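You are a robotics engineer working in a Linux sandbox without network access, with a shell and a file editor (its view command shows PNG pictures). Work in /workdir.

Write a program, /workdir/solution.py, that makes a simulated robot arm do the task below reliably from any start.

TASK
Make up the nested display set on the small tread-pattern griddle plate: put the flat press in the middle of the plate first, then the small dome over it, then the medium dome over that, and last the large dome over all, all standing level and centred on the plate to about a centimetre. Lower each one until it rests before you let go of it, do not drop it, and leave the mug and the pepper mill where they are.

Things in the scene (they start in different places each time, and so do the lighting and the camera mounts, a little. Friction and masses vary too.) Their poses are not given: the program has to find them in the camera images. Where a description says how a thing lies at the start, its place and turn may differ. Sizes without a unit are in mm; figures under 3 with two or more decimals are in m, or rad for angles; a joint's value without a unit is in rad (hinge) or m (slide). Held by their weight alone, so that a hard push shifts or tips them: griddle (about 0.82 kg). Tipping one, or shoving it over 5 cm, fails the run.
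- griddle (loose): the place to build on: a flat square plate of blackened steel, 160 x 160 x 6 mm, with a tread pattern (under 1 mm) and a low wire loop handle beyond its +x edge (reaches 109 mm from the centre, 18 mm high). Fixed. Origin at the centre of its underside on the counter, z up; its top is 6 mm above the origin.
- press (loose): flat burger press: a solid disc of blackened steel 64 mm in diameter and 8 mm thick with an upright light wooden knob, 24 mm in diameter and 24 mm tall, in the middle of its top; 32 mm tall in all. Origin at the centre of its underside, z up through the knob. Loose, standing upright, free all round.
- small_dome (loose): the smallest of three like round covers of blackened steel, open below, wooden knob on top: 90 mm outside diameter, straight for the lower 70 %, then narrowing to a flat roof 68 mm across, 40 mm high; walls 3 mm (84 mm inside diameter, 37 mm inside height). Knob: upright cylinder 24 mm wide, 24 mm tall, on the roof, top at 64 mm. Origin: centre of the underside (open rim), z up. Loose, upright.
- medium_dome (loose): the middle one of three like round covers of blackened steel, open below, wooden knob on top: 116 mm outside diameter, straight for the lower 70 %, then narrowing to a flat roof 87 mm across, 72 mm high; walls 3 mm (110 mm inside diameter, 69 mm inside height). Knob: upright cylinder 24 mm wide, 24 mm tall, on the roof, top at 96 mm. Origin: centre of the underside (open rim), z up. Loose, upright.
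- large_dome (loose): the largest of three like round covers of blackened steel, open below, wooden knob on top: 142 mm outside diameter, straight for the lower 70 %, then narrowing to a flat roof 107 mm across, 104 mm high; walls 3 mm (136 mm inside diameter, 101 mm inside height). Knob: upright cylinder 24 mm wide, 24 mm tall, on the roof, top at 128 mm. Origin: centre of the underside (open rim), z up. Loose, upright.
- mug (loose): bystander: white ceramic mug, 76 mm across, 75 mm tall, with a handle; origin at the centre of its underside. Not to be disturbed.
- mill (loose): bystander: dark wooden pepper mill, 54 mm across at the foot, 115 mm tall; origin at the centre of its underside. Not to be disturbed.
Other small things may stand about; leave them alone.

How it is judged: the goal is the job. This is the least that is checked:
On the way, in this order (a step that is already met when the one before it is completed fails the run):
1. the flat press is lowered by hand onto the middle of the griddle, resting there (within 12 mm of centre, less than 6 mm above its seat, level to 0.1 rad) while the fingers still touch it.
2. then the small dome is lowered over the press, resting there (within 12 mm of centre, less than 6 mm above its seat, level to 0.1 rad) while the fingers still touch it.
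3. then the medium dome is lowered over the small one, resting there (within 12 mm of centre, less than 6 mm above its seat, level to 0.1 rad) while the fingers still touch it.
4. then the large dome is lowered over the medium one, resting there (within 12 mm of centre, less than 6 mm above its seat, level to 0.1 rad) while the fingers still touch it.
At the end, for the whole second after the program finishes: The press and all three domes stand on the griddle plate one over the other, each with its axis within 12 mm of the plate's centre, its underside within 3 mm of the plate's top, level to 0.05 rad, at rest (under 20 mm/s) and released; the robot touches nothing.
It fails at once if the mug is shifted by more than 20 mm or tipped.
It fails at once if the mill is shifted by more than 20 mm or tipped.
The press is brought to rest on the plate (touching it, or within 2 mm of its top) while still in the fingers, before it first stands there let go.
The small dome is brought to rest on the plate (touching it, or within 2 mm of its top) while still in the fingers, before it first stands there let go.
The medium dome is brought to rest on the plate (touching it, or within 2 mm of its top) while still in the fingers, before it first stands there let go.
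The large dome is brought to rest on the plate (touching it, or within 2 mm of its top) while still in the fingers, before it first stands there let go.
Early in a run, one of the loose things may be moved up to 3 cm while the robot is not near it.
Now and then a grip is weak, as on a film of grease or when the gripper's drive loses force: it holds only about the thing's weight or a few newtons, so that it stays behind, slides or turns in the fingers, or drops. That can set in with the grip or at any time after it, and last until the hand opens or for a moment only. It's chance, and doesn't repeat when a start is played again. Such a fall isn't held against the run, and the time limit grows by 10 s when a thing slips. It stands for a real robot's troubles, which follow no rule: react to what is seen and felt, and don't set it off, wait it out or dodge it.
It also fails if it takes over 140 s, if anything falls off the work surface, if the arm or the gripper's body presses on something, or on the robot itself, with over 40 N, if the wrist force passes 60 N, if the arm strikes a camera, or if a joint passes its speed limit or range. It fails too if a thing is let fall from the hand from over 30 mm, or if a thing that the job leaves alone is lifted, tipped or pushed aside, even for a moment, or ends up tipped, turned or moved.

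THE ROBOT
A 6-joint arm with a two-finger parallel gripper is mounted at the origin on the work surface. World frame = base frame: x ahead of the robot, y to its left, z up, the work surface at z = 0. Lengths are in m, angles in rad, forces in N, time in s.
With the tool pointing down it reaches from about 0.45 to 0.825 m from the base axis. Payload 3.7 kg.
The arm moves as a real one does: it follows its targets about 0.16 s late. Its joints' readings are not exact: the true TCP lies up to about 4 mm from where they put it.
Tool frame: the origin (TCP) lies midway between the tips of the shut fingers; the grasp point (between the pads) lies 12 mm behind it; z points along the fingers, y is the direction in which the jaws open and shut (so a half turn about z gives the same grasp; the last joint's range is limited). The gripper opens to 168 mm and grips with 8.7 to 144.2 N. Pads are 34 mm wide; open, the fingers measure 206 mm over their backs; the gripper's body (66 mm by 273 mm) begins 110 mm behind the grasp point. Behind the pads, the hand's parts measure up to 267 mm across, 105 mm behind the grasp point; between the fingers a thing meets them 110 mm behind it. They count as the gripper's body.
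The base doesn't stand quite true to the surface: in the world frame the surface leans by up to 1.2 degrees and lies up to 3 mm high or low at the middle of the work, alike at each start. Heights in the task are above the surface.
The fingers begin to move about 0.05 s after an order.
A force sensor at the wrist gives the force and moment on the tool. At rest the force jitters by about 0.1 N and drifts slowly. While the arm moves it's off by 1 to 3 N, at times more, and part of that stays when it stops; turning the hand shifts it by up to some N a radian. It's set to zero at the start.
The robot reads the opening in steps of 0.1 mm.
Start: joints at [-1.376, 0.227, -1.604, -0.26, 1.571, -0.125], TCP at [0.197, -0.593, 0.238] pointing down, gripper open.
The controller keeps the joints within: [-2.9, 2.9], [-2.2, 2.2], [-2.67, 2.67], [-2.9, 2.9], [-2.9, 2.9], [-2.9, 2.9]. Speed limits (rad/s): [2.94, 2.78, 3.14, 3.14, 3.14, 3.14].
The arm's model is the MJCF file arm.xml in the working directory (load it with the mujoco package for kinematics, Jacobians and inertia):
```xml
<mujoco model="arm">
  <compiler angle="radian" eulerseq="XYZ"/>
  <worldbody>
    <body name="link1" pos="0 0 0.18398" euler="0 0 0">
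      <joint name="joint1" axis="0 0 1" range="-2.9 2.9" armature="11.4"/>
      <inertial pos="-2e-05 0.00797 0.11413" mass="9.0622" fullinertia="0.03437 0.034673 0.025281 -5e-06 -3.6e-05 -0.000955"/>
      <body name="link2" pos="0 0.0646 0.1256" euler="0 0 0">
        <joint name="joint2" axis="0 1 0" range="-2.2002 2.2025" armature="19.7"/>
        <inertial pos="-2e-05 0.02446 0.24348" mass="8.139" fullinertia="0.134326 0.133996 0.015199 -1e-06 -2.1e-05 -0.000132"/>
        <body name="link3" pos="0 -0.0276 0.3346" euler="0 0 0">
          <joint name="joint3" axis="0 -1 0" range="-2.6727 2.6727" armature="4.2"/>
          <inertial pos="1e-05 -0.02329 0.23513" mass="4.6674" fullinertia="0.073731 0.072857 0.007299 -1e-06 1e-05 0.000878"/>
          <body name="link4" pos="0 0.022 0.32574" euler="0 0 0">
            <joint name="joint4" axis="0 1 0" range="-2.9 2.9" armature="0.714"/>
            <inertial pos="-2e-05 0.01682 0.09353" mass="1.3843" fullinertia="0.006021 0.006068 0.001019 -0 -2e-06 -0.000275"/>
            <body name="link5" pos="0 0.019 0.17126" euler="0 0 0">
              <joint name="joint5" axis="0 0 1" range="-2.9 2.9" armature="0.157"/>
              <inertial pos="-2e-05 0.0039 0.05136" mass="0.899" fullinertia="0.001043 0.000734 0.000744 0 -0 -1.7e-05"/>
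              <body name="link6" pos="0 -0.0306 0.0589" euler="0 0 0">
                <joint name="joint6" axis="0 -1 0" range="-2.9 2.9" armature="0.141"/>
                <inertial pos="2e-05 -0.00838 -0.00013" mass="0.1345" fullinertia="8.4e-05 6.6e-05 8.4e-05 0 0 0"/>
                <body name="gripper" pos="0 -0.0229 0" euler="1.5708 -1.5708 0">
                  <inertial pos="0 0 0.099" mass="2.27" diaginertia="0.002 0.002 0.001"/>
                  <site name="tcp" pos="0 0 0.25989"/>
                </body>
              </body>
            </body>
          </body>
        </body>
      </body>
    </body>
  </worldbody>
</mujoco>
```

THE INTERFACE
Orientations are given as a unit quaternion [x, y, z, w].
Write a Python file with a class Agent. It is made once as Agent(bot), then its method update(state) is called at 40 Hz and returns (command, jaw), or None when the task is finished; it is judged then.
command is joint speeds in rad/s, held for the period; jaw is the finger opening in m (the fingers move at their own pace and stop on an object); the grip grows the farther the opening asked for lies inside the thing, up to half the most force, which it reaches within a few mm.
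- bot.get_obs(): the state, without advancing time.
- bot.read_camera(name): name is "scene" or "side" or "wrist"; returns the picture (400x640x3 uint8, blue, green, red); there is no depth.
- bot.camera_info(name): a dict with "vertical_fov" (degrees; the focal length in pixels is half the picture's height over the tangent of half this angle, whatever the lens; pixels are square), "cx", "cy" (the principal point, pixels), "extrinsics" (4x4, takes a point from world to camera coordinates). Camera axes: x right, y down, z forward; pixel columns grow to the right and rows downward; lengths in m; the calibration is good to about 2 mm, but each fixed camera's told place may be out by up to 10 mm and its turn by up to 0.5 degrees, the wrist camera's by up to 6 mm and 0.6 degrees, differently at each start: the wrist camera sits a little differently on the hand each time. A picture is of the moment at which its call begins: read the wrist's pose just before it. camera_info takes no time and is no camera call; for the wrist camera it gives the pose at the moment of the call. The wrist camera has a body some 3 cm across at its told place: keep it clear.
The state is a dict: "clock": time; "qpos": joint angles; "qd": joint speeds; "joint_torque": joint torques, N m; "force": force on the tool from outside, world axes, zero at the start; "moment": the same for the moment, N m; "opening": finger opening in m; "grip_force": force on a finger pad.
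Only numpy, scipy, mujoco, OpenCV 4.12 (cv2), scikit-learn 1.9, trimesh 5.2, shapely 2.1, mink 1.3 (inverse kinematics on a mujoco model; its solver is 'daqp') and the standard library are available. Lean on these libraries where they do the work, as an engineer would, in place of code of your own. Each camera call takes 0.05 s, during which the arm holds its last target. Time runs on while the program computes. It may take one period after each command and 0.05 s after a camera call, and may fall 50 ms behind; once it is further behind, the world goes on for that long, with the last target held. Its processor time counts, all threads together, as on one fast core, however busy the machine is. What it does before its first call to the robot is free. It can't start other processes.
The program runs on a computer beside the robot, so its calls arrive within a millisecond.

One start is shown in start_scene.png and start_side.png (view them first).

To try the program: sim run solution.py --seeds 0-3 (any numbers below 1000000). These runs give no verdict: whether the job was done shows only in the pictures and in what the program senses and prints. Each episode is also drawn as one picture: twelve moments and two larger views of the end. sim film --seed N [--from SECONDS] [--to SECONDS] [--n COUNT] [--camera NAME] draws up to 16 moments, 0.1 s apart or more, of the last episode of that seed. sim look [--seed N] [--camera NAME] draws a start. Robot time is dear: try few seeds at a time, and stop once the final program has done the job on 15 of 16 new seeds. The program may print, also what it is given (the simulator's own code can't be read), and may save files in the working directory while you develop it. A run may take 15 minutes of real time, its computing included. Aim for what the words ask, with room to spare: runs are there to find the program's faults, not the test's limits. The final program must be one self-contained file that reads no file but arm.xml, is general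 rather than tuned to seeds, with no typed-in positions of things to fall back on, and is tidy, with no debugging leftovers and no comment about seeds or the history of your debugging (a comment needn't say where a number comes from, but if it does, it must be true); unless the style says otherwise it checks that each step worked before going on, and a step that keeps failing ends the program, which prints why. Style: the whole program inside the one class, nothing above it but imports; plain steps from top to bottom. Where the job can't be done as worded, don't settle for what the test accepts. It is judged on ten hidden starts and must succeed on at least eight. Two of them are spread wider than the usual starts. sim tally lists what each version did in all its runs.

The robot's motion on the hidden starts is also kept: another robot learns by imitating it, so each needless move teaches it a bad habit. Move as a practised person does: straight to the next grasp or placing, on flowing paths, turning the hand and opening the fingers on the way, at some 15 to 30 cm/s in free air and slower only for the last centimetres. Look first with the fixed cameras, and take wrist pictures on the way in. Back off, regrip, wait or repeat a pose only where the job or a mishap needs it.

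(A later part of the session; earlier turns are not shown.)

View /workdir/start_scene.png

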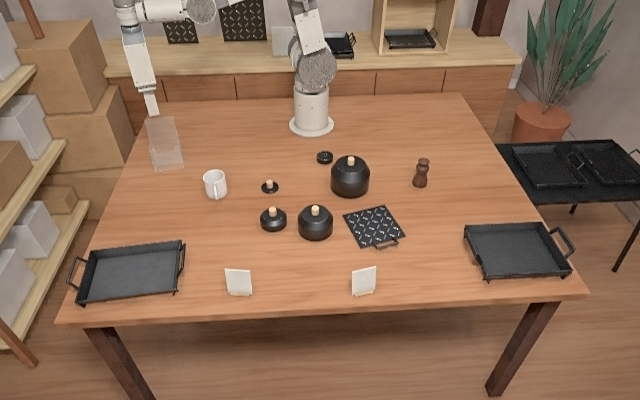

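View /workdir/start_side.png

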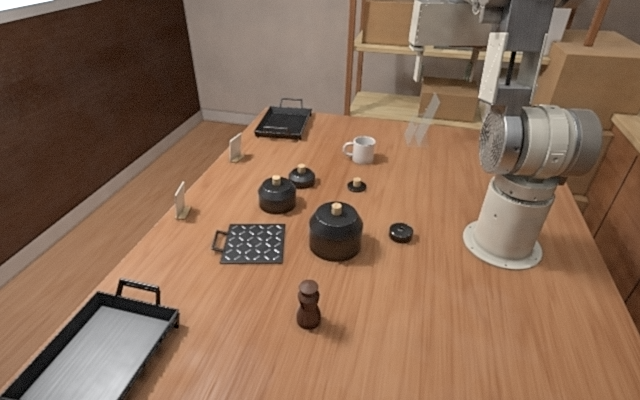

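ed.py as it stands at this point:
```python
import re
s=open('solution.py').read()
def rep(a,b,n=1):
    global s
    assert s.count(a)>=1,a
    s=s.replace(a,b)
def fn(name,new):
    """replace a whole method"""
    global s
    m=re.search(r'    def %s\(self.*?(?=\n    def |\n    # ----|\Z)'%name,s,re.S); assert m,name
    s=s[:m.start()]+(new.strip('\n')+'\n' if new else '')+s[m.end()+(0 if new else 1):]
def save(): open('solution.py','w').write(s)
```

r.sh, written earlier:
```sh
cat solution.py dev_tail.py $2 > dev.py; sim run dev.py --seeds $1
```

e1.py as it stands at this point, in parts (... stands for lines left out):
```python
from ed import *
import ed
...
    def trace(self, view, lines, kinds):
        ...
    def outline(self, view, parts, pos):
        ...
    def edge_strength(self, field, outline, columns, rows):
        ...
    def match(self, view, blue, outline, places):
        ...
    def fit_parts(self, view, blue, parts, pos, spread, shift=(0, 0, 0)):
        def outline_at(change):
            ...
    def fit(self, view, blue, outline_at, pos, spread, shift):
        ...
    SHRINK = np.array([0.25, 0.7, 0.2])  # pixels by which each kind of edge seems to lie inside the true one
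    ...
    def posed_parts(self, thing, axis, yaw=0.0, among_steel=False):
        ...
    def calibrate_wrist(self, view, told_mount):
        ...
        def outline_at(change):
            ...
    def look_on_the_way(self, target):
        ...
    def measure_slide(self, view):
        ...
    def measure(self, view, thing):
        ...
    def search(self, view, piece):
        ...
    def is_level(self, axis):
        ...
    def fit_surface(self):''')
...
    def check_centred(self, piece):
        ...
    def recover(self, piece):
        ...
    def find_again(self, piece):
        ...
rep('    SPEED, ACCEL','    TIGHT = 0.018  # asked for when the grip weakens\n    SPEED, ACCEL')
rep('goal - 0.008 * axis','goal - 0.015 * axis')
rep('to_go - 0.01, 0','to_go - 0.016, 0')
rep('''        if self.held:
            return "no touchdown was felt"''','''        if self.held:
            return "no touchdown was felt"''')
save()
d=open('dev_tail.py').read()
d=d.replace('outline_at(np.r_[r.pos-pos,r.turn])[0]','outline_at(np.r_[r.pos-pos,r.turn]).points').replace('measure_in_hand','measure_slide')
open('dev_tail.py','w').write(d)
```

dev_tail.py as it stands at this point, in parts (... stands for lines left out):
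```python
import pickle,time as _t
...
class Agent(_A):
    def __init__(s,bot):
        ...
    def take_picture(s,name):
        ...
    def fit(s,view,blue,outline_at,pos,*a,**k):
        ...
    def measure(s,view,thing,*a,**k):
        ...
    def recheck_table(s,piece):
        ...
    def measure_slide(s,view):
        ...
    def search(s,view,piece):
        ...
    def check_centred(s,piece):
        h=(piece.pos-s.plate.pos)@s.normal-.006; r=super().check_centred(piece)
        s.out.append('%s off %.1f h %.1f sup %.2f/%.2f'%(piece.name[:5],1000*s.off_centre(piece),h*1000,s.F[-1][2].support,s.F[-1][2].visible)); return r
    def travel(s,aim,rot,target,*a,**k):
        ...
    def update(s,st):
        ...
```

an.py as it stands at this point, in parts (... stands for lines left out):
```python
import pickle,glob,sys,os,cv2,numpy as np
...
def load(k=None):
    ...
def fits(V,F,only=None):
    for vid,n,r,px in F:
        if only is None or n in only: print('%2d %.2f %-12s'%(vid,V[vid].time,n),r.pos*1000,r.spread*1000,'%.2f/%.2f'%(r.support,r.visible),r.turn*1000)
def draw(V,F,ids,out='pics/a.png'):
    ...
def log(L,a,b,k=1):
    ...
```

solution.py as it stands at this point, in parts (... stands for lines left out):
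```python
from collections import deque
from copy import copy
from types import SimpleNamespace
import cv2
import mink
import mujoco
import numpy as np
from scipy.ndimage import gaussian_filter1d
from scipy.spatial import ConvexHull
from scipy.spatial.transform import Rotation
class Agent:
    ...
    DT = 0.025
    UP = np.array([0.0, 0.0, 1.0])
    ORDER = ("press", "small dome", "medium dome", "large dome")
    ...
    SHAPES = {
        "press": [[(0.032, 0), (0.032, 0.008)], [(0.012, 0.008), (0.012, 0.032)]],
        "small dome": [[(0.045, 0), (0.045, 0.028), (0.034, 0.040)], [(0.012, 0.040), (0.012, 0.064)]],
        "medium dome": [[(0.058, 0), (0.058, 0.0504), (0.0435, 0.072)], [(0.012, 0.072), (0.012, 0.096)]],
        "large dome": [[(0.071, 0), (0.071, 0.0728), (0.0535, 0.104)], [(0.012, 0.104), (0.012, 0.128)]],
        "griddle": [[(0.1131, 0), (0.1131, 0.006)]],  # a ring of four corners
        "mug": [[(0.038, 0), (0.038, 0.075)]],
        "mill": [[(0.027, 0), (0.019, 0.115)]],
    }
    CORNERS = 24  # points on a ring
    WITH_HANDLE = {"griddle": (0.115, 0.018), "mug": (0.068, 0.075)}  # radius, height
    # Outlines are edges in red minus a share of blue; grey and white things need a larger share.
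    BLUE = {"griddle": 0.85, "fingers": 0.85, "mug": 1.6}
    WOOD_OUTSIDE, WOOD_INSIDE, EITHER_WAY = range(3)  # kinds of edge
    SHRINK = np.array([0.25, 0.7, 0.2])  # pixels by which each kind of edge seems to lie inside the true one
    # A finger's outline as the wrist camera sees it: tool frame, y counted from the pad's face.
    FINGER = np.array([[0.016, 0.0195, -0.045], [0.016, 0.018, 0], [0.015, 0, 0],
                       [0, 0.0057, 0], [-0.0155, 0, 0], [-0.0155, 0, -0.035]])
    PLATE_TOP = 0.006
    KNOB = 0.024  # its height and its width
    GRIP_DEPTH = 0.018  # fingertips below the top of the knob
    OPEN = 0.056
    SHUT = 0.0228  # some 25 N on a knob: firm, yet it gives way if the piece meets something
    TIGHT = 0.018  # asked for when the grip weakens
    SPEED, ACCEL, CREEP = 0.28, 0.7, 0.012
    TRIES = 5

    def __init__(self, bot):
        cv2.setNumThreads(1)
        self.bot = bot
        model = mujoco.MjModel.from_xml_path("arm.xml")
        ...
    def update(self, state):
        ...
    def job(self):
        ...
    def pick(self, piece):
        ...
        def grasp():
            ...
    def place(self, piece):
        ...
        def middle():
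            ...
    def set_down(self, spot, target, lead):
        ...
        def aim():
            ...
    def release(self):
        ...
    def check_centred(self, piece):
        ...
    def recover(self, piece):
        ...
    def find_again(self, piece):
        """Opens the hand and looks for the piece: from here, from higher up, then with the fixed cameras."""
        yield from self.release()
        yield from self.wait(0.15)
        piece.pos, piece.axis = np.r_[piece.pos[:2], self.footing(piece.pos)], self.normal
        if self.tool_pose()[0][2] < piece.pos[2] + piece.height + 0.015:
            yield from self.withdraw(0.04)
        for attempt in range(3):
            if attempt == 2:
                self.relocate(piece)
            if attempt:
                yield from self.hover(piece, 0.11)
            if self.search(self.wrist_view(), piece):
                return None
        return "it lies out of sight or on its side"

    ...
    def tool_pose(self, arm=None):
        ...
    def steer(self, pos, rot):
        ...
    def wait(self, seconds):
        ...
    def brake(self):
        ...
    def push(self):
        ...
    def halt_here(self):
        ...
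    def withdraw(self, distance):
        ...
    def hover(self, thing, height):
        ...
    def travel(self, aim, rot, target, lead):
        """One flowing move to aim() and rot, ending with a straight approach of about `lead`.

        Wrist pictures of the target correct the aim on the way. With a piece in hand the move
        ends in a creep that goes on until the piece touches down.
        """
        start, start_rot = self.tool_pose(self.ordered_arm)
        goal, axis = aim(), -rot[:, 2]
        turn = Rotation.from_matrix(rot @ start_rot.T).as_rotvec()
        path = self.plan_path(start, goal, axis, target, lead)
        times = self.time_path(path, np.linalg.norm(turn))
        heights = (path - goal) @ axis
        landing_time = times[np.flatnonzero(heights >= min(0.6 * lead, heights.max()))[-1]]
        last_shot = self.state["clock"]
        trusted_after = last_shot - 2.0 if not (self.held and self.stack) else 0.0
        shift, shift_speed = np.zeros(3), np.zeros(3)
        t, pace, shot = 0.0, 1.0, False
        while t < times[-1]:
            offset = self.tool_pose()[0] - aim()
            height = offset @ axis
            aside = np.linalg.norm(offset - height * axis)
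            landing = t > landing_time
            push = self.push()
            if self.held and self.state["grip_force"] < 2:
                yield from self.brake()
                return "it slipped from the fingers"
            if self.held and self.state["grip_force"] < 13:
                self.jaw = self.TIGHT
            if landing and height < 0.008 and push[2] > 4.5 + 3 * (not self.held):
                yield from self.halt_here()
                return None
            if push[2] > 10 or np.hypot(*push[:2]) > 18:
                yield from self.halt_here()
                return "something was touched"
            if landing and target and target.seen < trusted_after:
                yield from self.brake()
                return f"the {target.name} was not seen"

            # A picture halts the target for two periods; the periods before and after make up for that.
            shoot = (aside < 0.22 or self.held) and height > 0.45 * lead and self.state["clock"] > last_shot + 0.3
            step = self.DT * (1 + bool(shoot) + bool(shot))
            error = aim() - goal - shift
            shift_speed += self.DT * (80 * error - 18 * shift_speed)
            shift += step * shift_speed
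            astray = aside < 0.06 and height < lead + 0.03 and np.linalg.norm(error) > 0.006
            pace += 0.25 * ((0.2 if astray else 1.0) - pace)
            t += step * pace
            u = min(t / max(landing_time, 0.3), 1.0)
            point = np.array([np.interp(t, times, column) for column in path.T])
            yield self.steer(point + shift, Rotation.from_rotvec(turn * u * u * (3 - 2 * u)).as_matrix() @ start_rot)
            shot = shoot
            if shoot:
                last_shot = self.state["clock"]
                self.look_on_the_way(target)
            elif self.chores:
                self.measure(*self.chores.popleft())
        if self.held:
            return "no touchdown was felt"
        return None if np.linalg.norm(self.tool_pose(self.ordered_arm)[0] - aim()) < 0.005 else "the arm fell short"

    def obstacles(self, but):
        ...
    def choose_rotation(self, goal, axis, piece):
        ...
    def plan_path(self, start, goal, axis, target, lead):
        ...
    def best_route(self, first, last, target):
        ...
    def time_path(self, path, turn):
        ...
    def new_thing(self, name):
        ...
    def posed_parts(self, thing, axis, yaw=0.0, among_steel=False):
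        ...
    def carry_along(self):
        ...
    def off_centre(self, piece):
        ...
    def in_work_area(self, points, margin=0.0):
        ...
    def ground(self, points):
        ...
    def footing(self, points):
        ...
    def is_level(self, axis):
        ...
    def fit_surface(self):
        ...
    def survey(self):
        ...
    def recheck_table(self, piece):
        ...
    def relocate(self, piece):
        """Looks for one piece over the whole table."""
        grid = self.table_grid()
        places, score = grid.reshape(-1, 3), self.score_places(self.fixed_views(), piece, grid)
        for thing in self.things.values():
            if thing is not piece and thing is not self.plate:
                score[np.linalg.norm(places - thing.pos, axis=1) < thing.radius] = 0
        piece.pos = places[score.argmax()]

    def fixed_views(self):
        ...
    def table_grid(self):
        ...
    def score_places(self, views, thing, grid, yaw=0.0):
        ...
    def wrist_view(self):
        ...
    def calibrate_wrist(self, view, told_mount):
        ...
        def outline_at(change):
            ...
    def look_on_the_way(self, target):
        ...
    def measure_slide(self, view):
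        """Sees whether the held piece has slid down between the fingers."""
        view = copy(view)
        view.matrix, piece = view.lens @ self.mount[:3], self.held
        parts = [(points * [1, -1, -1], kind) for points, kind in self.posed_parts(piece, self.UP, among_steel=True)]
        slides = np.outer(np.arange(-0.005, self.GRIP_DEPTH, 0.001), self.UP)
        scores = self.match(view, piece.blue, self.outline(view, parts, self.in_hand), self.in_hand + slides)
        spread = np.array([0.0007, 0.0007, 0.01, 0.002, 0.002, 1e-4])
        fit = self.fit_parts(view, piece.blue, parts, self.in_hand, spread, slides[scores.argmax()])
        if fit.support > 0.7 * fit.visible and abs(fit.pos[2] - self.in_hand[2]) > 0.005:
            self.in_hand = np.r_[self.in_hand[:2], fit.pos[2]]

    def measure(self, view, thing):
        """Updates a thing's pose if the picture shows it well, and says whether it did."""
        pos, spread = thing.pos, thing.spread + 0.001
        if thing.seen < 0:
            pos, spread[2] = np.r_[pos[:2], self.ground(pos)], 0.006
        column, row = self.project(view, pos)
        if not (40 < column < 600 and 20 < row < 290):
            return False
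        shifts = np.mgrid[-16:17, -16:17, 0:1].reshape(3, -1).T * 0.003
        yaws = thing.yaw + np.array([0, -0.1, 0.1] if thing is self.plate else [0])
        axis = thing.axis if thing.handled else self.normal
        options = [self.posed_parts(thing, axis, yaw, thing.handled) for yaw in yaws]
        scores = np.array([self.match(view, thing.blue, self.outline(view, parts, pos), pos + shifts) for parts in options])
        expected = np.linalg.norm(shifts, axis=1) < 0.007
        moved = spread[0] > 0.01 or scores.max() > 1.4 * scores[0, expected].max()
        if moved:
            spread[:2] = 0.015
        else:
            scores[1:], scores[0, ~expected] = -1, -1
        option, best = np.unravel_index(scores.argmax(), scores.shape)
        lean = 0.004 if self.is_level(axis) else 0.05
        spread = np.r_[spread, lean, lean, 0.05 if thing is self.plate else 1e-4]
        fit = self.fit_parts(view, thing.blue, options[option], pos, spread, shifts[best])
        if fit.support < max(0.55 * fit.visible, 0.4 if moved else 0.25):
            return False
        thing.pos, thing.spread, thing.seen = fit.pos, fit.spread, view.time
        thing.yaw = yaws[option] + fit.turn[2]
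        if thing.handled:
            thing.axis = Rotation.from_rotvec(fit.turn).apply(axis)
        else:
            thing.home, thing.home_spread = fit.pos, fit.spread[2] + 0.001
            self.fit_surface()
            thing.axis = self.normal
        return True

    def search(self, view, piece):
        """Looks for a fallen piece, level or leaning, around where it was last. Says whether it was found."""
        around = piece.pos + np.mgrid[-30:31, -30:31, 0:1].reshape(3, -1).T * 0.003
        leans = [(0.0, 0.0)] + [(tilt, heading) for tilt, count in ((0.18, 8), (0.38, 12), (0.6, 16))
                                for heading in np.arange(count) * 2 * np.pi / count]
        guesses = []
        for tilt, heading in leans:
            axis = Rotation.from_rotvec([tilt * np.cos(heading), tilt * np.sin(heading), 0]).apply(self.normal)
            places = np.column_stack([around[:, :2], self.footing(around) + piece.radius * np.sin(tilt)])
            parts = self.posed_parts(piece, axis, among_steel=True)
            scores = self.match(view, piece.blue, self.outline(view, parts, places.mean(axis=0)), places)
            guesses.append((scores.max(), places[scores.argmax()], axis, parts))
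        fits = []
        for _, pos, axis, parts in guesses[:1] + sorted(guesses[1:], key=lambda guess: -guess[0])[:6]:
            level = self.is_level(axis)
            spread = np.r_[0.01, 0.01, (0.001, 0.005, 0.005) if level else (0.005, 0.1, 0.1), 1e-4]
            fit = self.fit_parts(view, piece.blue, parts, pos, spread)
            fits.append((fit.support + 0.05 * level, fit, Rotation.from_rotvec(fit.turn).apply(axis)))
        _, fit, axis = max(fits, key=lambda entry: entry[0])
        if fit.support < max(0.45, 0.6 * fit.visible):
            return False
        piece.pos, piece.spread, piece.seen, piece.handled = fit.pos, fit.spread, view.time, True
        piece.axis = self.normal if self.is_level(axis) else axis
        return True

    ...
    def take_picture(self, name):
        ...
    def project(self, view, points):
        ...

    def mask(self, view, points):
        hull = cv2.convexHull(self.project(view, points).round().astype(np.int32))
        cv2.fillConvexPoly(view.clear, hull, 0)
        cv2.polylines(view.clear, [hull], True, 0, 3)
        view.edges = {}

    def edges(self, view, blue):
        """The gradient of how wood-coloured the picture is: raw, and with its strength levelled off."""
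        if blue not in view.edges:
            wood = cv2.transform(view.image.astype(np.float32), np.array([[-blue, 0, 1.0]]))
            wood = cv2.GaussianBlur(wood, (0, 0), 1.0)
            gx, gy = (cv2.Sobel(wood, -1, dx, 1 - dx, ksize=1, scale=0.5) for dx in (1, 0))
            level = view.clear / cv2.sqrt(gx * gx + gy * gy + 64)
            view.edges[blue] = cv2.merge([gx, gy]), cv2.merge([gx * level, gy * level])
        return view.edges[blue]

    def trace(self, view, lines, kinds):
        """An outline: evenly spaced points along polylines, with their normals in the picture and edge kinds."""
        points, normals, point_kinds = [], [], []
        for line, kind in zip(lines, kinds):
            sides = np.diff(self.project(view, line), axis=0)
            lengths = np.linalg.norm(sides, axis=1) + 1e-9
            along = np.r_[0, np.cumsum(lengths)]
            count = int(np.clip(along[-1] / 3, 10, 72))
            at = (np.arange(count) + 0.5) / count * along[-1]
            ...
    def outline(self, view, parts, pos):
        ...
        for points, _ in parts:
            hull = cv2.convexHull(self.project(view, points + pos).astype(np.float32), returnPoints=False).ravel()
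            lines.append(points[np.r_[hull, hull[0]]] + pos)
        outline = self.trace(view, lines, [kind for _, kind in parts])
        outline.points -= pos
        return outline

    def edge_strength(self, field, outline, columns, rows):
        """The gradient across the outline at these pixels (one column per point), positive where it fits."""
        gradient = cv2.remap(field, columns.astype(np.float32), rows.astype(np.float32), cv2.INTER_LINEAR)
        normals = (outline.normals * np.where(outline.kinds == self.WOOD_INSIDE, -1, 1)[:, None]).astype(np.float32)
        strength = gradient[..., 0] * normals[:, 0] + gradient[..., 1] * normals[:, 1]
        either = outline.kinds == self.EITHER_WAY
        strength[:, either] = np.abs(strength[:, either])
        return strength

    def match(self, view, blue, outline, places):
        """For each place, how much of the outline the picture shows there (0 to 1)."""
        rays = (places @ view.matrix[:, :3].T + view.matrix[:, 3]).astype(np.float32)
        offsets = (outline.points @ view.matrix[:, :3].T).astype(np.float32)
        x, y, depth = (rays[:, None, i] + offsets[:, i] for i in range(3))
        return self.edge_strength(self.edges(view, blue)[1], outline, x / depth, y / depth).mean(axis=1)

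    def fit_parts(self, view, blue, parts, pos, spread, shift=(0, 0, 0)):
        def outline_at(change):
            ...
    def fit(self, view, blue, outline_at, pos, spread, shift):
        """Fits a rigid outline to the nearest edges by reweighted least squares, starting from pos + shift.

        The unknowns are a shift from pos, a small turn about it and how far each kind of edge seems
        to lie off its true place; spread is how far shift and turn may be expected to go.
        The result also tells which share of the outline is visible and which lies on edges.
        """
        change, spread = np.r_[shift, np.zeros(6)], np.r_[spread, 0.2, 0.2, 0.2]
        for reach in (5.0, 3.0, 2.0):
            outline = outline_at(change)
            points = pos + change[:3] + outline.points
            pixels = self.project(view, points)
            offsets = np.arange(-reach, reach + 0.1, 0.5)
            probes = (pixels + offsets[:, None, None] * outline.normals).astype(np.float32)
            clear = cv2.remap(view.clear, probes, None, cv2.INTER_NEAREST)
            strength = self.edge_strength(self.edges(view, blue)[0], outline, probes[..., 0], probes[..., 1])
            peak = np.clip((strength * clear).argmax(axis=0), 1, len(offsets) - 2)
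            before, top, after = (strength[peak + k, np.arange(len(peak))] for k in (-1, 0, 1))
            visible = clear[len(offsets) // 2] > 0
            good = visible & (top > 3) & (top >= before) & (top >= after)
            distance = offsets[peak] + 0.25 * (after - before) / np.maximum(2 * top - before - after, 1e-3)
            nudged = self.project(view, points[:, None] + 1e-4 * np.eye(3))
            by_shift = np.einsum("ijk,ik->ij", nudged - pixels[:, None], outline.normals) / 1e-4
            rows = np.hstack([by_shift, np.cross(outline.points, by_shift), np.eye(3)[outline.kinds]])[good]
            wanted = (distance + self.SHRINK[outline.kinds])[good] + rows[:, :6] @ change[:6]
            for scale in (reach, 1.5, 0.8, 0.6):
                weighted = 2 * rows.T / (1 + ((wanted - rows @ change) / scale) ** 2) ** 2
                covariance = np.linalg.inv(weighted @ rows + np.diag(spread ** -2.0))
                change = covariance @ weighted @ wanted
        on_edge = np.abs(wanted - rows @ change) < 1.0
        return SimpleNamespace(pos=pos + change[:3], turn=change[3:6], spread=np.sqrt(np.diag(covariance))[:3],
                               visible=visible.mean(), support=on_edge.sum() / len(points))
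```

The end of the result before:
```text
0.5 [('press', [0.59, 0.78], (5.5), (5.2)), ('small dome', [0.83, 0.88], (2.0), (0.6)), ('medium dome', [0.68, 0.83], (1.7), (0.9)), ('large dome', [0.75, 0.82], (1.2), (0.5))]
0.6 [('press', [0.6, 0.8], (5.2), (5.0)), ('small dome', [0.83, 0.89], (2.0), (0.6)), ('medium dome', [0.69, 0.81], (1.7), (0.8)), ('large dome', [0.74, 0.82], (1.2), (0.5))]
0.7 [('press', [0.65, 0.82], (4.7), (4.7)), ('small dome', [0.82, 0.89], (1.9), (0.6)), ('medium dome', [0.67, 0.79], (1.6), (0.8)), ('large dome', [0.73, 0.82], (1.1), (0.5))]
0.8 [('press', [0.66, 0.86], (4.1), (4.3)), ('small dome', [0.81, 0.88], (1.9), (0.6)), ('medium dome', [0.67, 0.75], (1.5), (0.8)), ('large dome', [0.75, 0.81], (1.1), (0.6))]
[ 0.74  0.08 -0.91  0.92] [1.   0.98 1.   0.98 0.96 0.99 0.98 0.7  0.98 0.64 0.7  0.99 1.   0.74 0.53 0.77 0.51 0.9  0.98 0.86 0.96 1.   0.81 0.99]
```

```bash
cd /workdir; cat > rp2.py <<'E'
from an import *
from solution import Agent
ims=[]
for k in ('4234405298','4205125020','4231619042','4190305041'):
    L,V,F=load(k);a=Agent(None);a.normal=np.array([0,.013,1])/np.hypot(1,.013);th=a.things['press'];t0=min([l['clock'] for l in L if l['held']])
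    fs=[f for f in F if f[1]=='press' and V[f[0]].time<t0];p=fs[-1][2].pos
    for f in fs:
        v=V[f[0]];o=[]
        for blue in(.6,.85,1.):
            pa=a.posed_parts(th,a.normal);sh=np.mgrid[-5:6,-5:6,0:1].reshape(3,-1).T*.002;b=sh[a.match(v,blue,a.outline(v,pa,p),p+sh).argmax()]
            r=a.fit_parts(v,blue,pa,p,np.array([.01,.01,.006,.004,.004,1e-4]),b);o+=[(r.pos-p)*1000,round(float(r.support/r.visible),2)]
        print(k,*o);c=a.project(v,p).astype(int);ims.append(cv2.resize(cv2.getRectSubPix(v.image,(80,80),tuple(c.astype(float))),None,fx=4,fy=4))
while len(ims)%5: ims.append(ims[0]*0)
cv2.imwrite('pics/a.png',np.vstack([np.hstack(ims[i:i+5]) for i in range(0,len(ims),5)]))
E
python rp2.py
```

View /workdir/pics/a.png

```text
4234405298 [-0.6  0.2  3.3] 0.83 [-1.2  0.7  2.2] 0.85 [-2.1  1.5  1.2] 0.8
4234405298 [0.2 0.3 3.6] 0.81 [0.2 0.3 3.6] 0.88 [-0.6  0.6  2.1] 0.92
4234405298 [1.2 0.5 4.5] 0.78 [1.  0.3 4. ] 0.79 [ 0.7 -0.   3.1] 0.89
4205125020 [-2.1 -3.1  7.3] 0.78 [-1.9 -1.7  4.3] 0.87 [-1.1  1.2 -0.3] 0.9
4205125020 [-0.8 -1.6  3.8] 0.81 [-0.9 -0.7  2.2] 0.87 [-0.7  1.5 -1.7] 0.99
4205125020 [-0.1 -2.   4.6] 0.78 [-0.3 -1.2  2.9] 0.91 [-0.4  0.1  0.6] 0.98
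4205125020 [0.3 0.  0.7] 0.82 [0.1 0.1 0. ] 0.92 [-0.3  0.6 -1.9] 0.97
4231619042 [-1.7  0.1  1.8] 0.97 [-2.   0.9  0.7] 0.95 [-2.6  1.7  0.1] 0.87
4231619042 [-0.  -0.6  3.6] 0.94 [-0.6 -0.1  2.5] 1.0 [-1.9  0.9 -0.4] 1.0
4231619042 [ 1.3 -0.2  5.1] 0.74 [ 0.8 -0.1  3.6] 0.93 [-0.5 -0.   0.9] 1.0
4190305041 [ 2.2 -7.  16.6] 0.58 [ 1.  -4.8 11.9] 0.66 [-1.9  1.3 -0.6] 0.97
4190305041 [ 3.2 -3.1 14.3] 0.66 [ 1.8 -1.7  9.4] 0.75 [ 0.7 -1.2  5. ] 0.96
4190305041 [1.1 0.2 4.6] 0.7 [0.9 0.1 3.7] 0.78 [ 1.2 -0.2  4.4] 0.95
4190305041 [0.8 0.3 2.5] 0.93 [0.4 0.2 1.5] 1.0 [-0.1  0.1  0.3] 1.0
```

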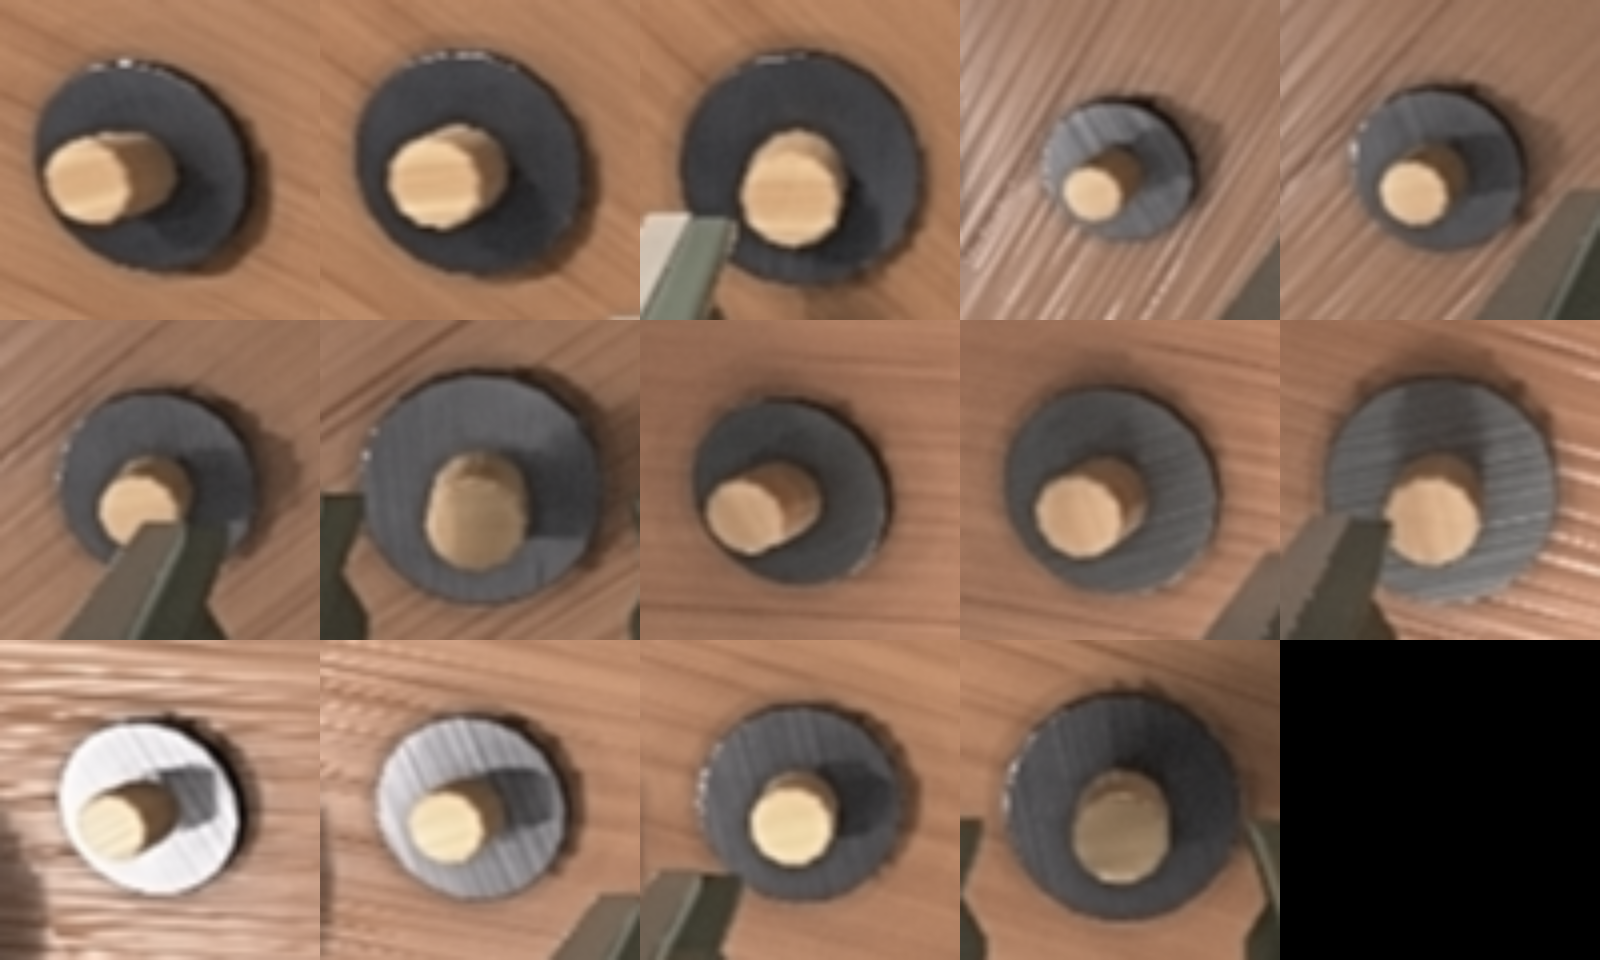

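```bash
cd /workdir; python - <<'E'
from ed import *
rep('''        scores = np.array([self.match(view, thing.blue, self.outline(view, parts, pos), pos + shifts) for''','''        blue = self.BLUE["press from above"] if thing.name == "press" and not thing.handled else thing.blue
        scores = np.array([self.match(view, blue, self.outline(view, parts, pos), pos + shifts) for''')
rep('self.fit_parts(view, thing.blue, options','self.fit_parts(view, blue, options')
rep('"fingers": 0.85,','"fingers": 0.85, "press from above": 1.0,')
rep('grey and white things','light or gleaming things')
save()
E
bash r.sh 2-5 | grep -v drawn
```

```text
seed 2: ran (29.19 s, 0.47 s of it while the program computed)
  peaks (forces smoothed over 0.04 s; joint_speed as a share of its limit): {'wrist_N': 9.69, 'joint_speed': 0.31}
  printed:
      3.64 jump press [-13. -13.  -7.] first
      recheck small dome [10. 25.  0.]
      9.72 jump medium dome [ -7. -18.   6.] first
      10.07 jump small dome [-14. -15.  -0.] first
      12.39 in_hand [0.  0.  5.1]
      19.67 jump large dome [ -9. -19.  -7.] first
    Done: the press and the three domes are nested on the plate.
    press off 1.7 h -2.7 sup 0.40/0.69 | small off 1.9 h -1.6 sup 0.42/0.65 | mediu off 2.6 h 0.4 sup 0.49/0.69 | large off 1.6 h -2.5 sup 0.53/0.77
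    data/r_4501817623.pkl surf [ 0.0014 -0.014  -0.0024] mount 1.00
seed 3: ran (27.79 s, 0.52 s of it while the program computed)
  peaks (forces smoothed over 0.04 s; joint_speed as a share of its limit): {'wrist_N': 20.63, 'joint_speed': 0.29}
  printed:
    Done: the press and the three domes are nested on the plate.
    press off 2.2 h -3.7 sup 0.46/0.68 | small off 3.1 h -1.3 sup 0.49/0.65 | mediu off 2.9 h -5.1 sup 0.52/0.70 | large off 2.2 h -1.0 sup 0.57/0.77
    data/r_4488789513.pkl surf [-0.0035 -0.0111 -0.0025] mount 0.98
seed 4: ran (14.02 s, 0.95 s of it while the program computed)
  peaks (forces smoothed over 0.04 s; joint_speed as a share of its limit): {'wrist_N': 6.27, 'joint_speed': 0.25}
  printed:
    press: it is not to be seen standing on the plate
      8.65 search 12 False [ 0.626  0.33  -0.   ] [-0.    0.01  1.  ] off 2
      9.97 search 13 False [ 0.626  0.33  -0.   ] [-0.    0.01  1.  ] off 2
      12.52 search 19 False [ 0.73 -0.08  0.  ] [-0.    0.01  1.  ] off 424
    Stopped at the press: it lies out of sight or on its side.
    press off 1.8 h -1.6 sup 0.35/0.68
    data/r_4468094333.pkl surf [ 0.0034 -0.014  -0.0024] mount 0.99
seed 5: ran (22.88 s, 1.53 s of it while the program computed)
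  peaks (forces smoothed over 0.04 s; joint_speed as a share of its limit): {'wrist_N': 12.71, 'joint_speed': 0.74}
  printed:
      recheck small dome [ 15. -15.   0.]
      5.86 weak grip 12.2 press
      5.63-6.11 griddle it slipped from the fingers err [-39.8 348.8  22.4]
    press: it slipped from the fingers while it was carried
      6.48 search 9 True [ 0.593  0.204 -0.004] [-0.    0.01  1.  ] off 351
    small dome: it is not to be seen standing on the plate
      17.02 search 30 False [ 0.632 -0.145  0.006] [0.   0.01 1.  ] off 2
      18.44 search 31 False [ 0.632 -0.145  0.006] [0.   0.01 1.  ] off 2
      21.23 search 38 False [ 0.715 -0.485  0.   ] [0.   0.01 1.  ] off 349
    Stopped at the small dome: it lies out of sight or on its side.
    press off 1.9 h -1.3 sup 0.41/0.69 | small off 1.6 h 0.0 sup 0.34/0.63
    data/r_4487046011.pkl surf [-0.0002 -0.0133 -0.0016] mount 0.98
4 run
```

```bash
cd /workdir; cat > rp3.py <<'E'
from an import *
from solution import Agent
a=Agent(None);ims=[]
for k,ids in(('4468094333',(11,12,13)),('4487046011',(29,30,31))):
    L,V,F=load(k)
    for i in ids:
        im=V[i].image;r=[im]+[cv2.cvtColor(np.clip((im[...,2]-b*im[...,0])*g+20,0,255).astype(np.uint8),8) for b,g in((.6,2.),(0,1.))]
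        ims.append(np.vstack([cv2.resize(x[130:290,240:400],None,fx=2,fy=2,interpolation=2) for x in r]))
cv2.imwrite('pics/a.png',np.hstack(ims))
E
python rp3.py;python -c "
from an import *
L,V,F=load('4501817623');fits(V,F,['hand'])
L,V,F=load('4487046011');log(L,5.6,6.2)"
```

View /workdir/pics/a.png

```text
 8 5.72 hand         [-1.4 -0.1 15.2] [0.5 0.2 1.1] 0.44/0.45 [-0.1 -0.2 -0. ]
 9 6.07 hand         [-1.4 -0.1 15.2] [0.5 0.2 1.1] 0.44/0.45 [-0.1 -0.1 -0. ]
10 6.42 hand         [-1.4 -0.  15.1] [0.5 0.2 1.1] 0.42/0.44 [-0.1 -0.1 -0. ]
11 6.74 hand         [-1.3 -0.3 15. ] [0.5 0.3 1.2] 0.31/0.45 [-0.  -0.1  0. ]
12 7.09 hand         [-1.2 -0.1 14.8] [0.6 0.3 1.2] 0.26/0.45 [-0.1 -0.1  0. ]
20 11.69 hand         [-1.   0.3 46.9] [0.4 0.2 1. ] 0.39/0.52 [-0.2 -0.5  0. ]
21 12.04 hand         [-1.   0.3 46.9] [0.4 0.2 0.9] 0.39/0.53 [-0.2 -0.5  0. ]
22 12.39 hand         [-1.5  0.1 51.7] [0.4 0.2 1. ] 0.39/0.53 [-0.  -0.8 -0. ]
23 12.74 hand         [-1.1  0.1 51.3] [0.4 0.2 1. ] 0.36/0.53 [-0.  -0.5  0. ]
24 13.09 hand         [-1.   0.1 51.1] [0.4 0.2 1. ] 0.36/0.53 [-0.  -0.6  0. ]
31 18.27 hand         [-1.8  0.3 80.5] [0.3 0.2 0.9] 0.46/0.62 [-0.  -0.6  0. ]
32 18.62 hand         [-1.8  0.3 80.6] [0.3 0.2 0.9] 0.47/0.62 [ 0.1 -0.8  0. ]
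33 18.97 hand         [-1.8  0.3 80.6] [0.3 0.2 0.9] 0.48/0.62 [ 0.1 -0.9  0. ]
34 19.32 hand         [-1.7  0.2 80.7] [0.3 0.2 0.8] 0.46/0.63 [-0. -1.  0.]
35 19.67 hand         [-1.3  0.2 80.5] [0.3 0.2 0.9] 0.47/0.63 [-0.4 -0.9  0. ]
36 20.02 hand         [-1.2  0.3 80.1] [0.3 0.2 0.9] 0.41/0.63 [-0.3 -0.9  0. ]
43 24.47 hand         [ -0.7   0.2 110.3] [0.3 0.2 0.7] 0.50/0.68 [-0.5 -0.9  0. ]
44 24.82 hand         [ -0.6   0.4 110. ] [0.3 0.2 0.7] 0.53/0.68 [ 0.1 -1.1  0. ]
45 25.17 hand         [ -0.5   0.4 110. ] [0.3 0.2 0.7] 0.49/0.68 [-0.1 -0.3  0. ]
46 25.52 hand         [ -0.5   0.3 110.1] [0.3 0.2 0.7] 0.53/0.68 [ 0. -0.  0.]
5.608 [596.5 204.5  10.1] [-1.1 -0.4 -1.6] F [-1.7 -4.9 -0.2] M [-39.9  12.5  18.1] op 23.9 jaw 23 g 3 cpu 0
5.633 [596.6 204.5  10.1] [-1.1 -0.3 -0.9] F [-2.6 -4.1  1.5] M [-28.4  25.2  17.7] op 23.6 jaw 23 g 16 cpu 8
5.658 [596.6 204.5  10.1] [-1.2 -0.4 -0.3] F [-2.6 -4.1  2.4] M [-29.1  30.2  17.3] op 23.4 jaw 23 g 22 cpu 1
5.683 [596.6 204.5  10.1] [-1.2 -0.3  0.4] F [-2.7 -4.1  3.6] M [-28.3  33.4  17.6] op 23.4 jaw 23 g 24 cpu 0
5.708 [596.6 204.5  10.1] [-1.2 -0.3  2. ] F [-2.8 -3.9  3.9] M [-23.6  34.4  18. ] op 23.4 jaw 23 g 25 cpu 0
5.733 [596.6 204.5  10.1] [-1.2 -0.3  3.9] F [-2.8 -3.8  3.7] M [-23.1  35.8  18.4] op 23.4 jaw 23 g 25 cpu 0
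5.758 [596.6 204.5  10.1] [-1.2 -0.3  6.3] F [-0.9 -3.5  2.1] M [-17.4 -14.3  18.4] op 23.4 jaw 23 g 25 cpu 0
5.783 [596.4 204.4  10.1] [-1.  -0.3  9.2] F [-0.4 -4.   1.5] M [-29.  -18.2  19.6] op 23.4 jaw 23 g 25 cpu 0
5.808 [596.  204.4  10.1] [-0.6 -0.2 12.4] F [-1.2 -4.4 -0.1] M [-31.8  -7.9  19.8] op 23.4 jaw 23 g 25 cpu 0
5.833 [595.5 204.2  10.4] [-0.1 -0.  15.9] F [-1.6 -4.6 -1.5] M [-33.6   0.6  19.3] op 23.6 jaw 23 g 16 cpu 0
5.858 [594.9 204.1  10.9] [ 0.5  0.1 19.4] F [-1.9 -4.5 -2.1] M [-26.1   8.5  18.8] op 23.6 jaw 18 g 12 cpu 1
5.883 [594.4 204.   12. ] [ 1.   0.2 23. ] F [-2.1 -4.5 -2.5] M [-26.6   6.7  17.5] op 23.7 jaw 18 g 11 cpu 0
5.908 [594.  203.9  13.5] [ 1.4  0.3 26.5] F [-2.4 -3.9 -2.2] M [-26.5   4.9  18.5] op 23.6 jaw 18 g 11 cpu 0
5.933 [593.6 203.8  15.6] [ 1.8  0.4 29.8] F [-2.9 -4.1 -2.6] M [-23.5   9.8  18.2] op 23.6 jaw 18 g 11 cpu 0
5.958 [593.3 203.7  18.3] [ 2.1  0.4 33. ] F [-2.7 -4.6 -2.2] M [-28.2   9.5  17.6] op 23.4 jaw 18 g 11 cpu 1
5.983 [593.2 203.7  21.6] [ 2.2  0.4 36.1] F [-2.5 -5.  -1.8] M [-30.9  10.   17.8] op 23.3 jaw 18 g 10 cpu 0
6.008 [593.2 203.7  25.5] [ 2.2  0.4 39. ] F [-1.9 -5.5 -2.9] M [-33.    8.8  17.7] op 22.6 jaw 18 g 10 cpu 0
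6.033 [593.4 203.7  29.8] [ 1.9  0.4 38.7] F [-1.8 -4.5 -2.2] M [-23.4   8.5  17.8] op 20.7 jaw 18 g 0 cpu 0
6.058 [593.6 203.8  34.7] [ 1.7  0.4 36. ] F [-1.8 -4.8 -1.3] M [-29.8   4.   17.7] op 19.6 jaw 18 g 0 cpu 0
6.083 [593.8 203.8  39.9] [ 1.5  0.3 30.7] F [-1.  -4.  -1.4] M [-23.5   9.8  17.8] op 18.9 jaw 18 g 0 cpu 0
6.108 [594.1 203.9  45.5] [ 1.2  0.3 25.1] F [-1.8 -3.1 -2.4] M [-27.3  12.6  17.9] op 18.6 jaw 56 g 0 cpu 0
6.133 [594.7 204.   51.4] [ 0.6  0.1 19.3] F [-1.9 -3.8 -0.4] M [-25.9  16.   17.2] op 18.3 jaw 56 g 0 cpu 0
6.158 [595.6 204.2  57.1] [-0.3 -0.1 13.5] F [-1.5 -3.6  2.1] M [-26.1  12.8  17.2] op 18.2 jaw 56 g 0 cpu 0
6.183 [596.6 204.4  62.4] [-1.3 -0.2  8.3] F [-1.2 -5.6  3.3] M [-24.4  10.5  17.3] op 19.3 jaw 56 g 0 cpu 0
```

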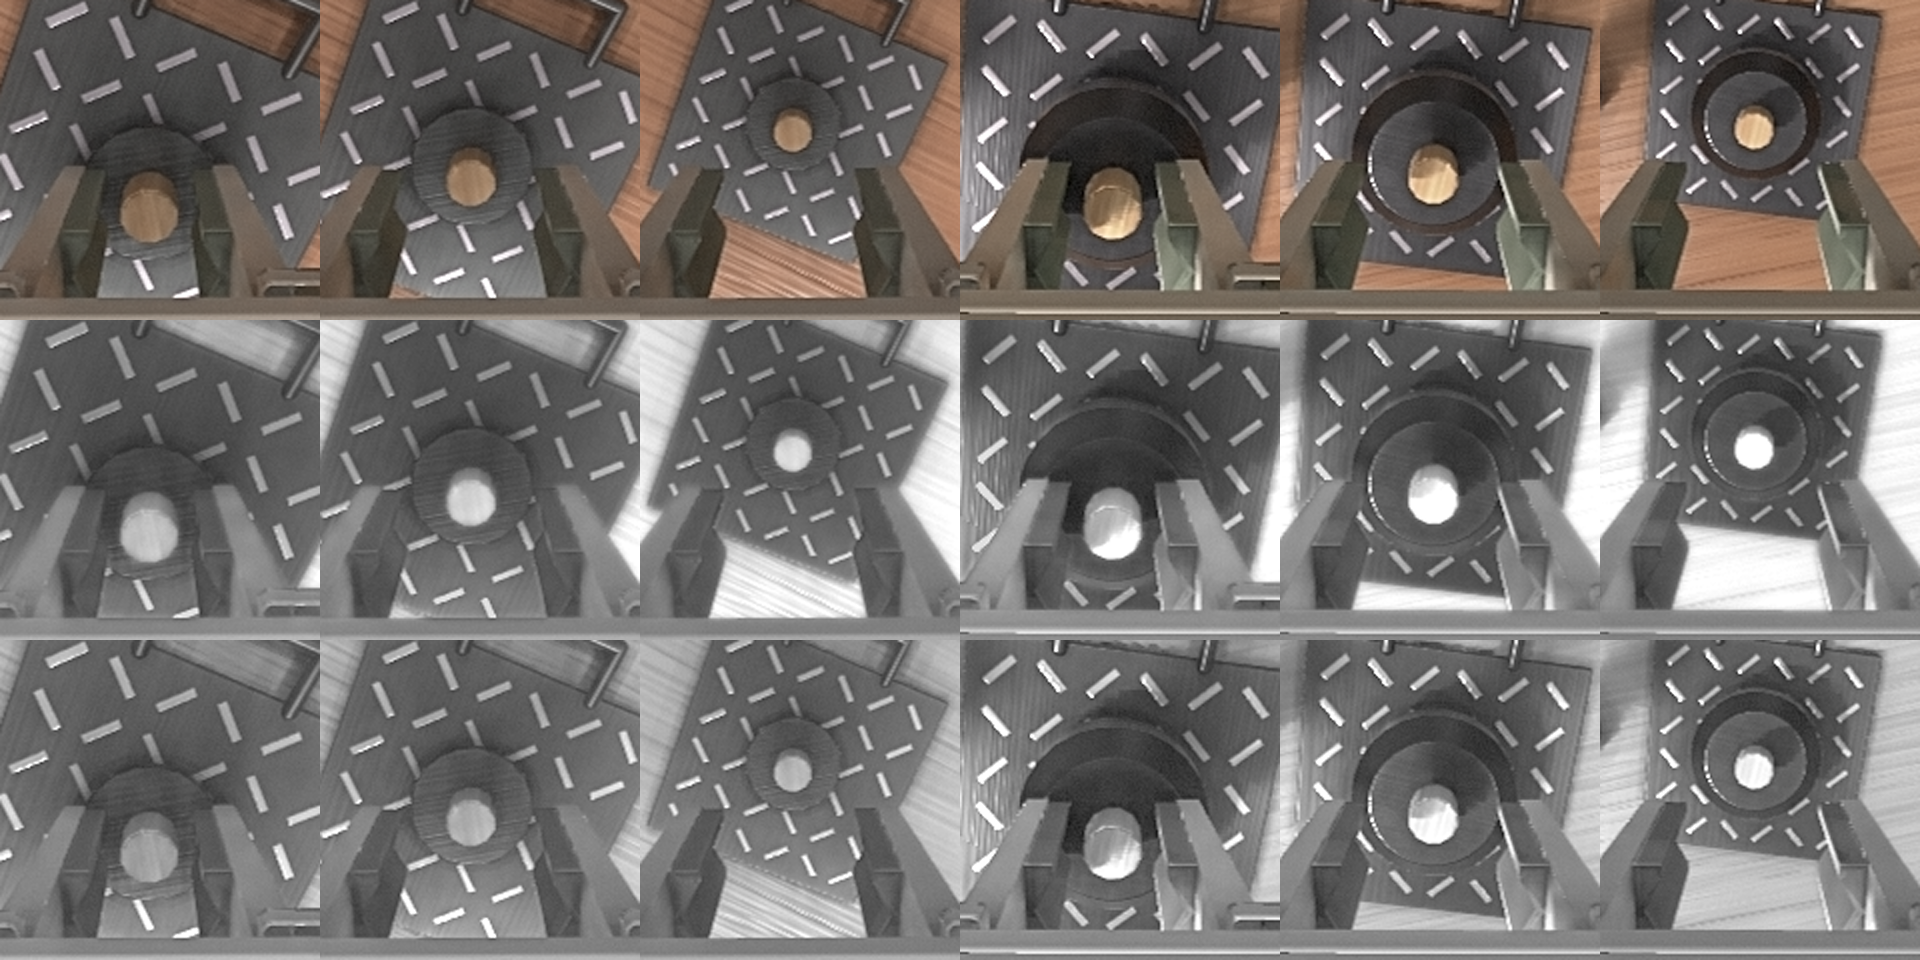

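```bash
cd /workdir; cat > e2.py <<'E'
from ed import *
fn('edges','''
    def edges(self, view, blue):
        """A gradient of the picture, raw and with its strength levelled off.

        It is that of red minus `blue` times blue, or without `blue` that of the brightness's logarithm.
        """
        if blue not in view.edges:
            tone = cv2.transform(view.image.astype(np.float32), np.array([[-(blue or 0.0), 0, 1.0]]))
            tone = cv2.GaussianBlur(tone if blue else 80 * cv2.log(tone + 15), (0, 0), 1.0)
            gx, gy = (cv2.Sobel(tone, -1, dx, 1 - dx, ksize=1, scale=0.5) for dx in (1, 0))
            level = view.clear / cv2.sqrt(gx * gx + gy * gy + 64)
            view.edges[blue] = {"raw": cv2.merge([gx, gy]), "levelled": cv2.merge([gx * level, gy * level])}
        return view.edges[blue]
''')
fn('edge_strength','''
    def edge_strength(self, view, blue, form, outline, columns, rows):
        """The gradient across the outline at these pixels (one column per point), positive where it fits."""
        def across(field):
            gradient = cv2.remap(field[form], columns, rows, cv2.INTER_LINEAR)
            return gradient[..., 0] * normals[:, 0] + gradient[..., 1] * normals[:, 1]

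        normals = (outline.normals * np.where(outline.kinds == self.WOOD_INSIDE, -1, 1)[:, None]).astype(np.float32)
        strength = across(self.edges(view, blue))
        either = outline.kinds == self.EITHER_WAY
        return np.where(either, np.abs(across(self.edges(view, None))), strength) if either.any() else strength
''')
rep('self.edge_strength(self.edges(view, blue)[1], outline,','self.edge_strength(view, blue, "levelled", outline,')
rep('self.edge_strength(self.edges(view, blue)[0], outline,','self.edge_strength(view, blue, "raw", outline,')
rep('''        return SimpleNamespace(pos=pos + change[:3], turn=change[3:6], spread=np.sqrt(np.diag(covariance))[:3],
                               visible=visible.mean(), support=on_edge.sum() / len(points))''','''        knob = outline.kinds == self.WOOD_INSIDE
        return SimpleNamespace(pos=pos + change[:3], turn=change[3:6], spread=np.sqrt(np.diag(covariance))[:3],
                               visible=visible.mean(), support=on_edge.sum() / len(points),
                               knob_support=on_edge[knob[good]].sum() / max(knob.sum(), 1))''')
rep('''        blue = self.BLUE["press from above"] if thing.name == "press" and not thing.handled else thing.blue
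''','''        blue = self.BLUE["close up"] if thing.name == "press" or thing.handled else thing.blue
''')
rep('"press from above": 1.0','"close up": 1.0')
rep('''        if fit.support < max(0.55 * fit.visible, 0.4 if moved else 0.25):
''','''        if fit.knob_support < 0.5 if thing.handled else fit.support < max(0.55 * fit.visible, 0.4 if moved else 0.25):
''')
rep('self.match(view, piece.blue,','self.match(view, self.BLUE["close up"],')
rep('self.fit_parts(view, piece.blue,','self.fit_parts(view, self.BLUE["close up"],')
rep('''        if fit.support < max(0.45, 0.6 * fit.visible):''','''        if fit.knob_support < 0.55 or fit.support < 0.45 * fit.visible:''')
rep('fit.support + 0.05 * level','fit.support + 0.3 * fit.knob_support + 0.05 * level')
rep('''            if self.held and self.state["grip_force"] < 13:
                self.jaw = self.TIGHT
''','')
rep('    TIGHT = 0.018  # asked for when the grip weakens\n','')
rep('''            if attempt == 2:
                self.relocate(piece)
''','''            if attempt == 2 and not self.relocate(piece):
                break
''')
rep('''        piece.pos = places[score.argmax()]
''','''        piece.pos = places[score.argmax()]
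        return score.max() > 0.4
''')
rep('one piece over the whole table."""','one piece over the whole table, and says whether it was found."""')
rep('''        return self.edge_strength(view, blue, "levelled", outline, x / depth, y / depth).mean(axis=1)''','''        strength = self.edge_strength(view, blue, "levelled", outline, x / depth, y / depth)
        weights = np.where(outline.kinds == self.EITHER_WAY, 0.3, 1.0).astype(np.float32)
        return strength @ weights / weights.sum()''')
save()
d=open('dev_tail.py').read()
d=d.replace("sup %.2f/%.2f'","sup %.2f/%.2f k%.2f'").replace("s.F[-1][2].visible))","s.F[-1][2].visible,s.F[-1][2].knob_support))")
open('dev_tail.py','w').write(d)
E
python e2.py; sed -i "s#'%.2f/%.2f'%(r.support,r.visible)#'%.2f/%.2f k%.2f'%(r.support,r.visible,getattr(r,'knob_support',0))#" an.py;  bash r.sh 4-9 | grep -v drawn
```

```text
seed 4: ran (29.02 s, 0.5 s of it while the program computed)
  peaks (forces smoothed over 0.04 s; joint_speed as a share of its limit): {'wrist_N': 10.3, 'joint_speed': 0.25}
  printed:
    Done: the press and the three domes are nested on the plate.
    press off 2.3 h -1.5 sup 0.43/0.67 k1.00 | small off 1.2 h 0.6 sup 0.44/0.64 k1.00 | mediu off 2.8 h -2.2 sup 0.48/0.69 k1.00 | large off 0.6 h -2.1 sup 0.53/0.67 k1.00
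    data/r_4592918354.pkl surf [ 0.0039 -0.0096 -0.0019] mount 0.99
seed 5: ran (28.94 s, 0.54 s of it while the program computed)
  peaks (forces smoothed over 0.04 s; joint_speed as a share of its limit): {'wrist_N': 11.25, 'joint_speed': 0.33}
  printed:
      recheck small dome [ 15. -15.   0.]
    Done: the press and the three domes are nested on the plate.
    press off 2.1 h -2.8 sup 0.45/0.69 k1.00 | small off 1.8 h 0.2 sup 0.44/0.63 k1.00 | mediu off 2.2 h -3.1 sup 0.57/0.70 k1.00 | large off 1.3 h -1.8 sup 0.59/0.67 k1.00
    data/r_4595369231.pkl surf [-0.0004 -0.0129 -0.002 ] mount 0.98
seed 6: ran (35.46 s, 0.48 s of it while the program computed)
  peaks (forces smoothed over 0.04 s; joint_speed as a share of its limit): {'wrist_N': 11.37, 'joint_speed': 0.25}
  printed:
    Done: the press and the three domes are nested on the plate.
    press off 1.9 h -1.5 sup 0.47/0.68 k0.97 | small off 1.2 h -1.3 sup 0.51/0.63 k0.92 | mediu off 1.9 h -1.0 sup 0.52/0.70 k0.89 | large off 1.5 h -0.2 sup 0.62/0.77 k0.89
    data/r_4601612687.pkl surf [ 0.0017 -0.0099 -0.0022] mount 0.98
seed 7: ran (27.43 s, 0.51 s of it while the program computed)
  peaks (forces smoothed over 0.04 s; joint_speed as a share of its limit): {'wrist_N': 10.21, 'joint_speed': 0.32}
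  printed:
      recheck large dome [25.  5.  0.]
    Done: the press and the three domes are nested on the plate.
    press off 1.1 h -0.7 sup 0.45/0.68 k1.00 | small off 3.0 h -3.9 sup 0.43/0.65 k1.00 | mediu off 3.6 h -4.2 sup 0.43/0.70 k0.97 | large off 0.9 h -3.5 sup 0.58/0.77 k0.97
    data/r_4592390120.pkl surf [ 0.0033 -0.0093 -0.0027] mount 0.98
seed 8: stopped at 37.50 s: the program stopped with an error, or used up its computing time (37.5 s, 1.45 s of it while the program computed)
  peaks (forces smoothed over 0.04 s; joint_speed as a share of its limit): {'wrist_N': 18.41, 'joint_speed': 0.27}
  printed:
    Traceback (most recent call last):
      File "/workdir/dev.py", line 814, in update
        pickle.dump((s.L,s.V,s.F),open(n,'wb')); return None
        ~~~~~~~~~~~^^^^^^^^^^^^^^^^^^^^^^^^^^^^
    OSError: [Errno 27] File too large
      2.27 jump press [10. 16. -4.] first
      6.12 jump griddle [-28.   4.  -9.] first
      27.37 weak grip 13.5 large dome
      27.02-27.47 griddle it slipped from the fingers err [  70.4 -508.7   31.7]
    large dome: it slipped from the fingers while it was carried
      27.79 search 51 True [ 0.417 -0.136  0.001] [0.   0.01 1.  ] off 513
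      30.07 weak grip 13.5 large dome
      29.82-30.27 griddle it slipped from the fingers err [  65.1 -505.3   30.3]
    large dome: it slipped from the fingers while it was carried
      30.59 search 57 True [ 0.415 -0.136  0.001] [0.   0.01 1.  ] off 513
    Done: the press and the three domes are nested on the plate.
    press off 2.2 h -2.5 sup 0.46/0.69 k0.97 | small off 1.6 h 0.1 sup 0.53/0.64 k0.97 | mediu off 2.9 h 0.3 sup 0.46/0.69 k0.78 | large off 2.1 h -0.2 sup 0.56/0.77 k0.89
    data/r_4678473826.pkl surf [-0.0069 -0.0098 -0.0011] mount 0.89
seed 9: ran (30.47 s, 0.47 s of it while the program computed)
  peaks (forces smoothed over 0.04 s; joint_speed as a share of its limit): {'wrist_N': 16.01, 'joint_speed': 0.29}
  printed:
      2.90 jump press [ -2. -22.  -2.] first
      2.90 jump small dome [ -2. -19.   4.] first
      15.75 jump medium dome [  1. -19.  -5.] first
      23.15 jump medium dome [-5. -4. -2.] seen
    Done: the press and the three domes are nested on the plate.
    press off 1.8 h -3.3 sup 0.37/0.68 k0.86 | small off 0.5 h 0.2 sup 0.46/0.63 k0.94 | mediu off 6.2 h -11.1 sup 0.41/0.66 k0.55 | large off 1.5 h -2.9 sup 0.59/0.76 k0.83
    data/r_4656563007.pkl surf [ 0.0005 -0.0137 -0.0002] mount 0.89
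6 run
```

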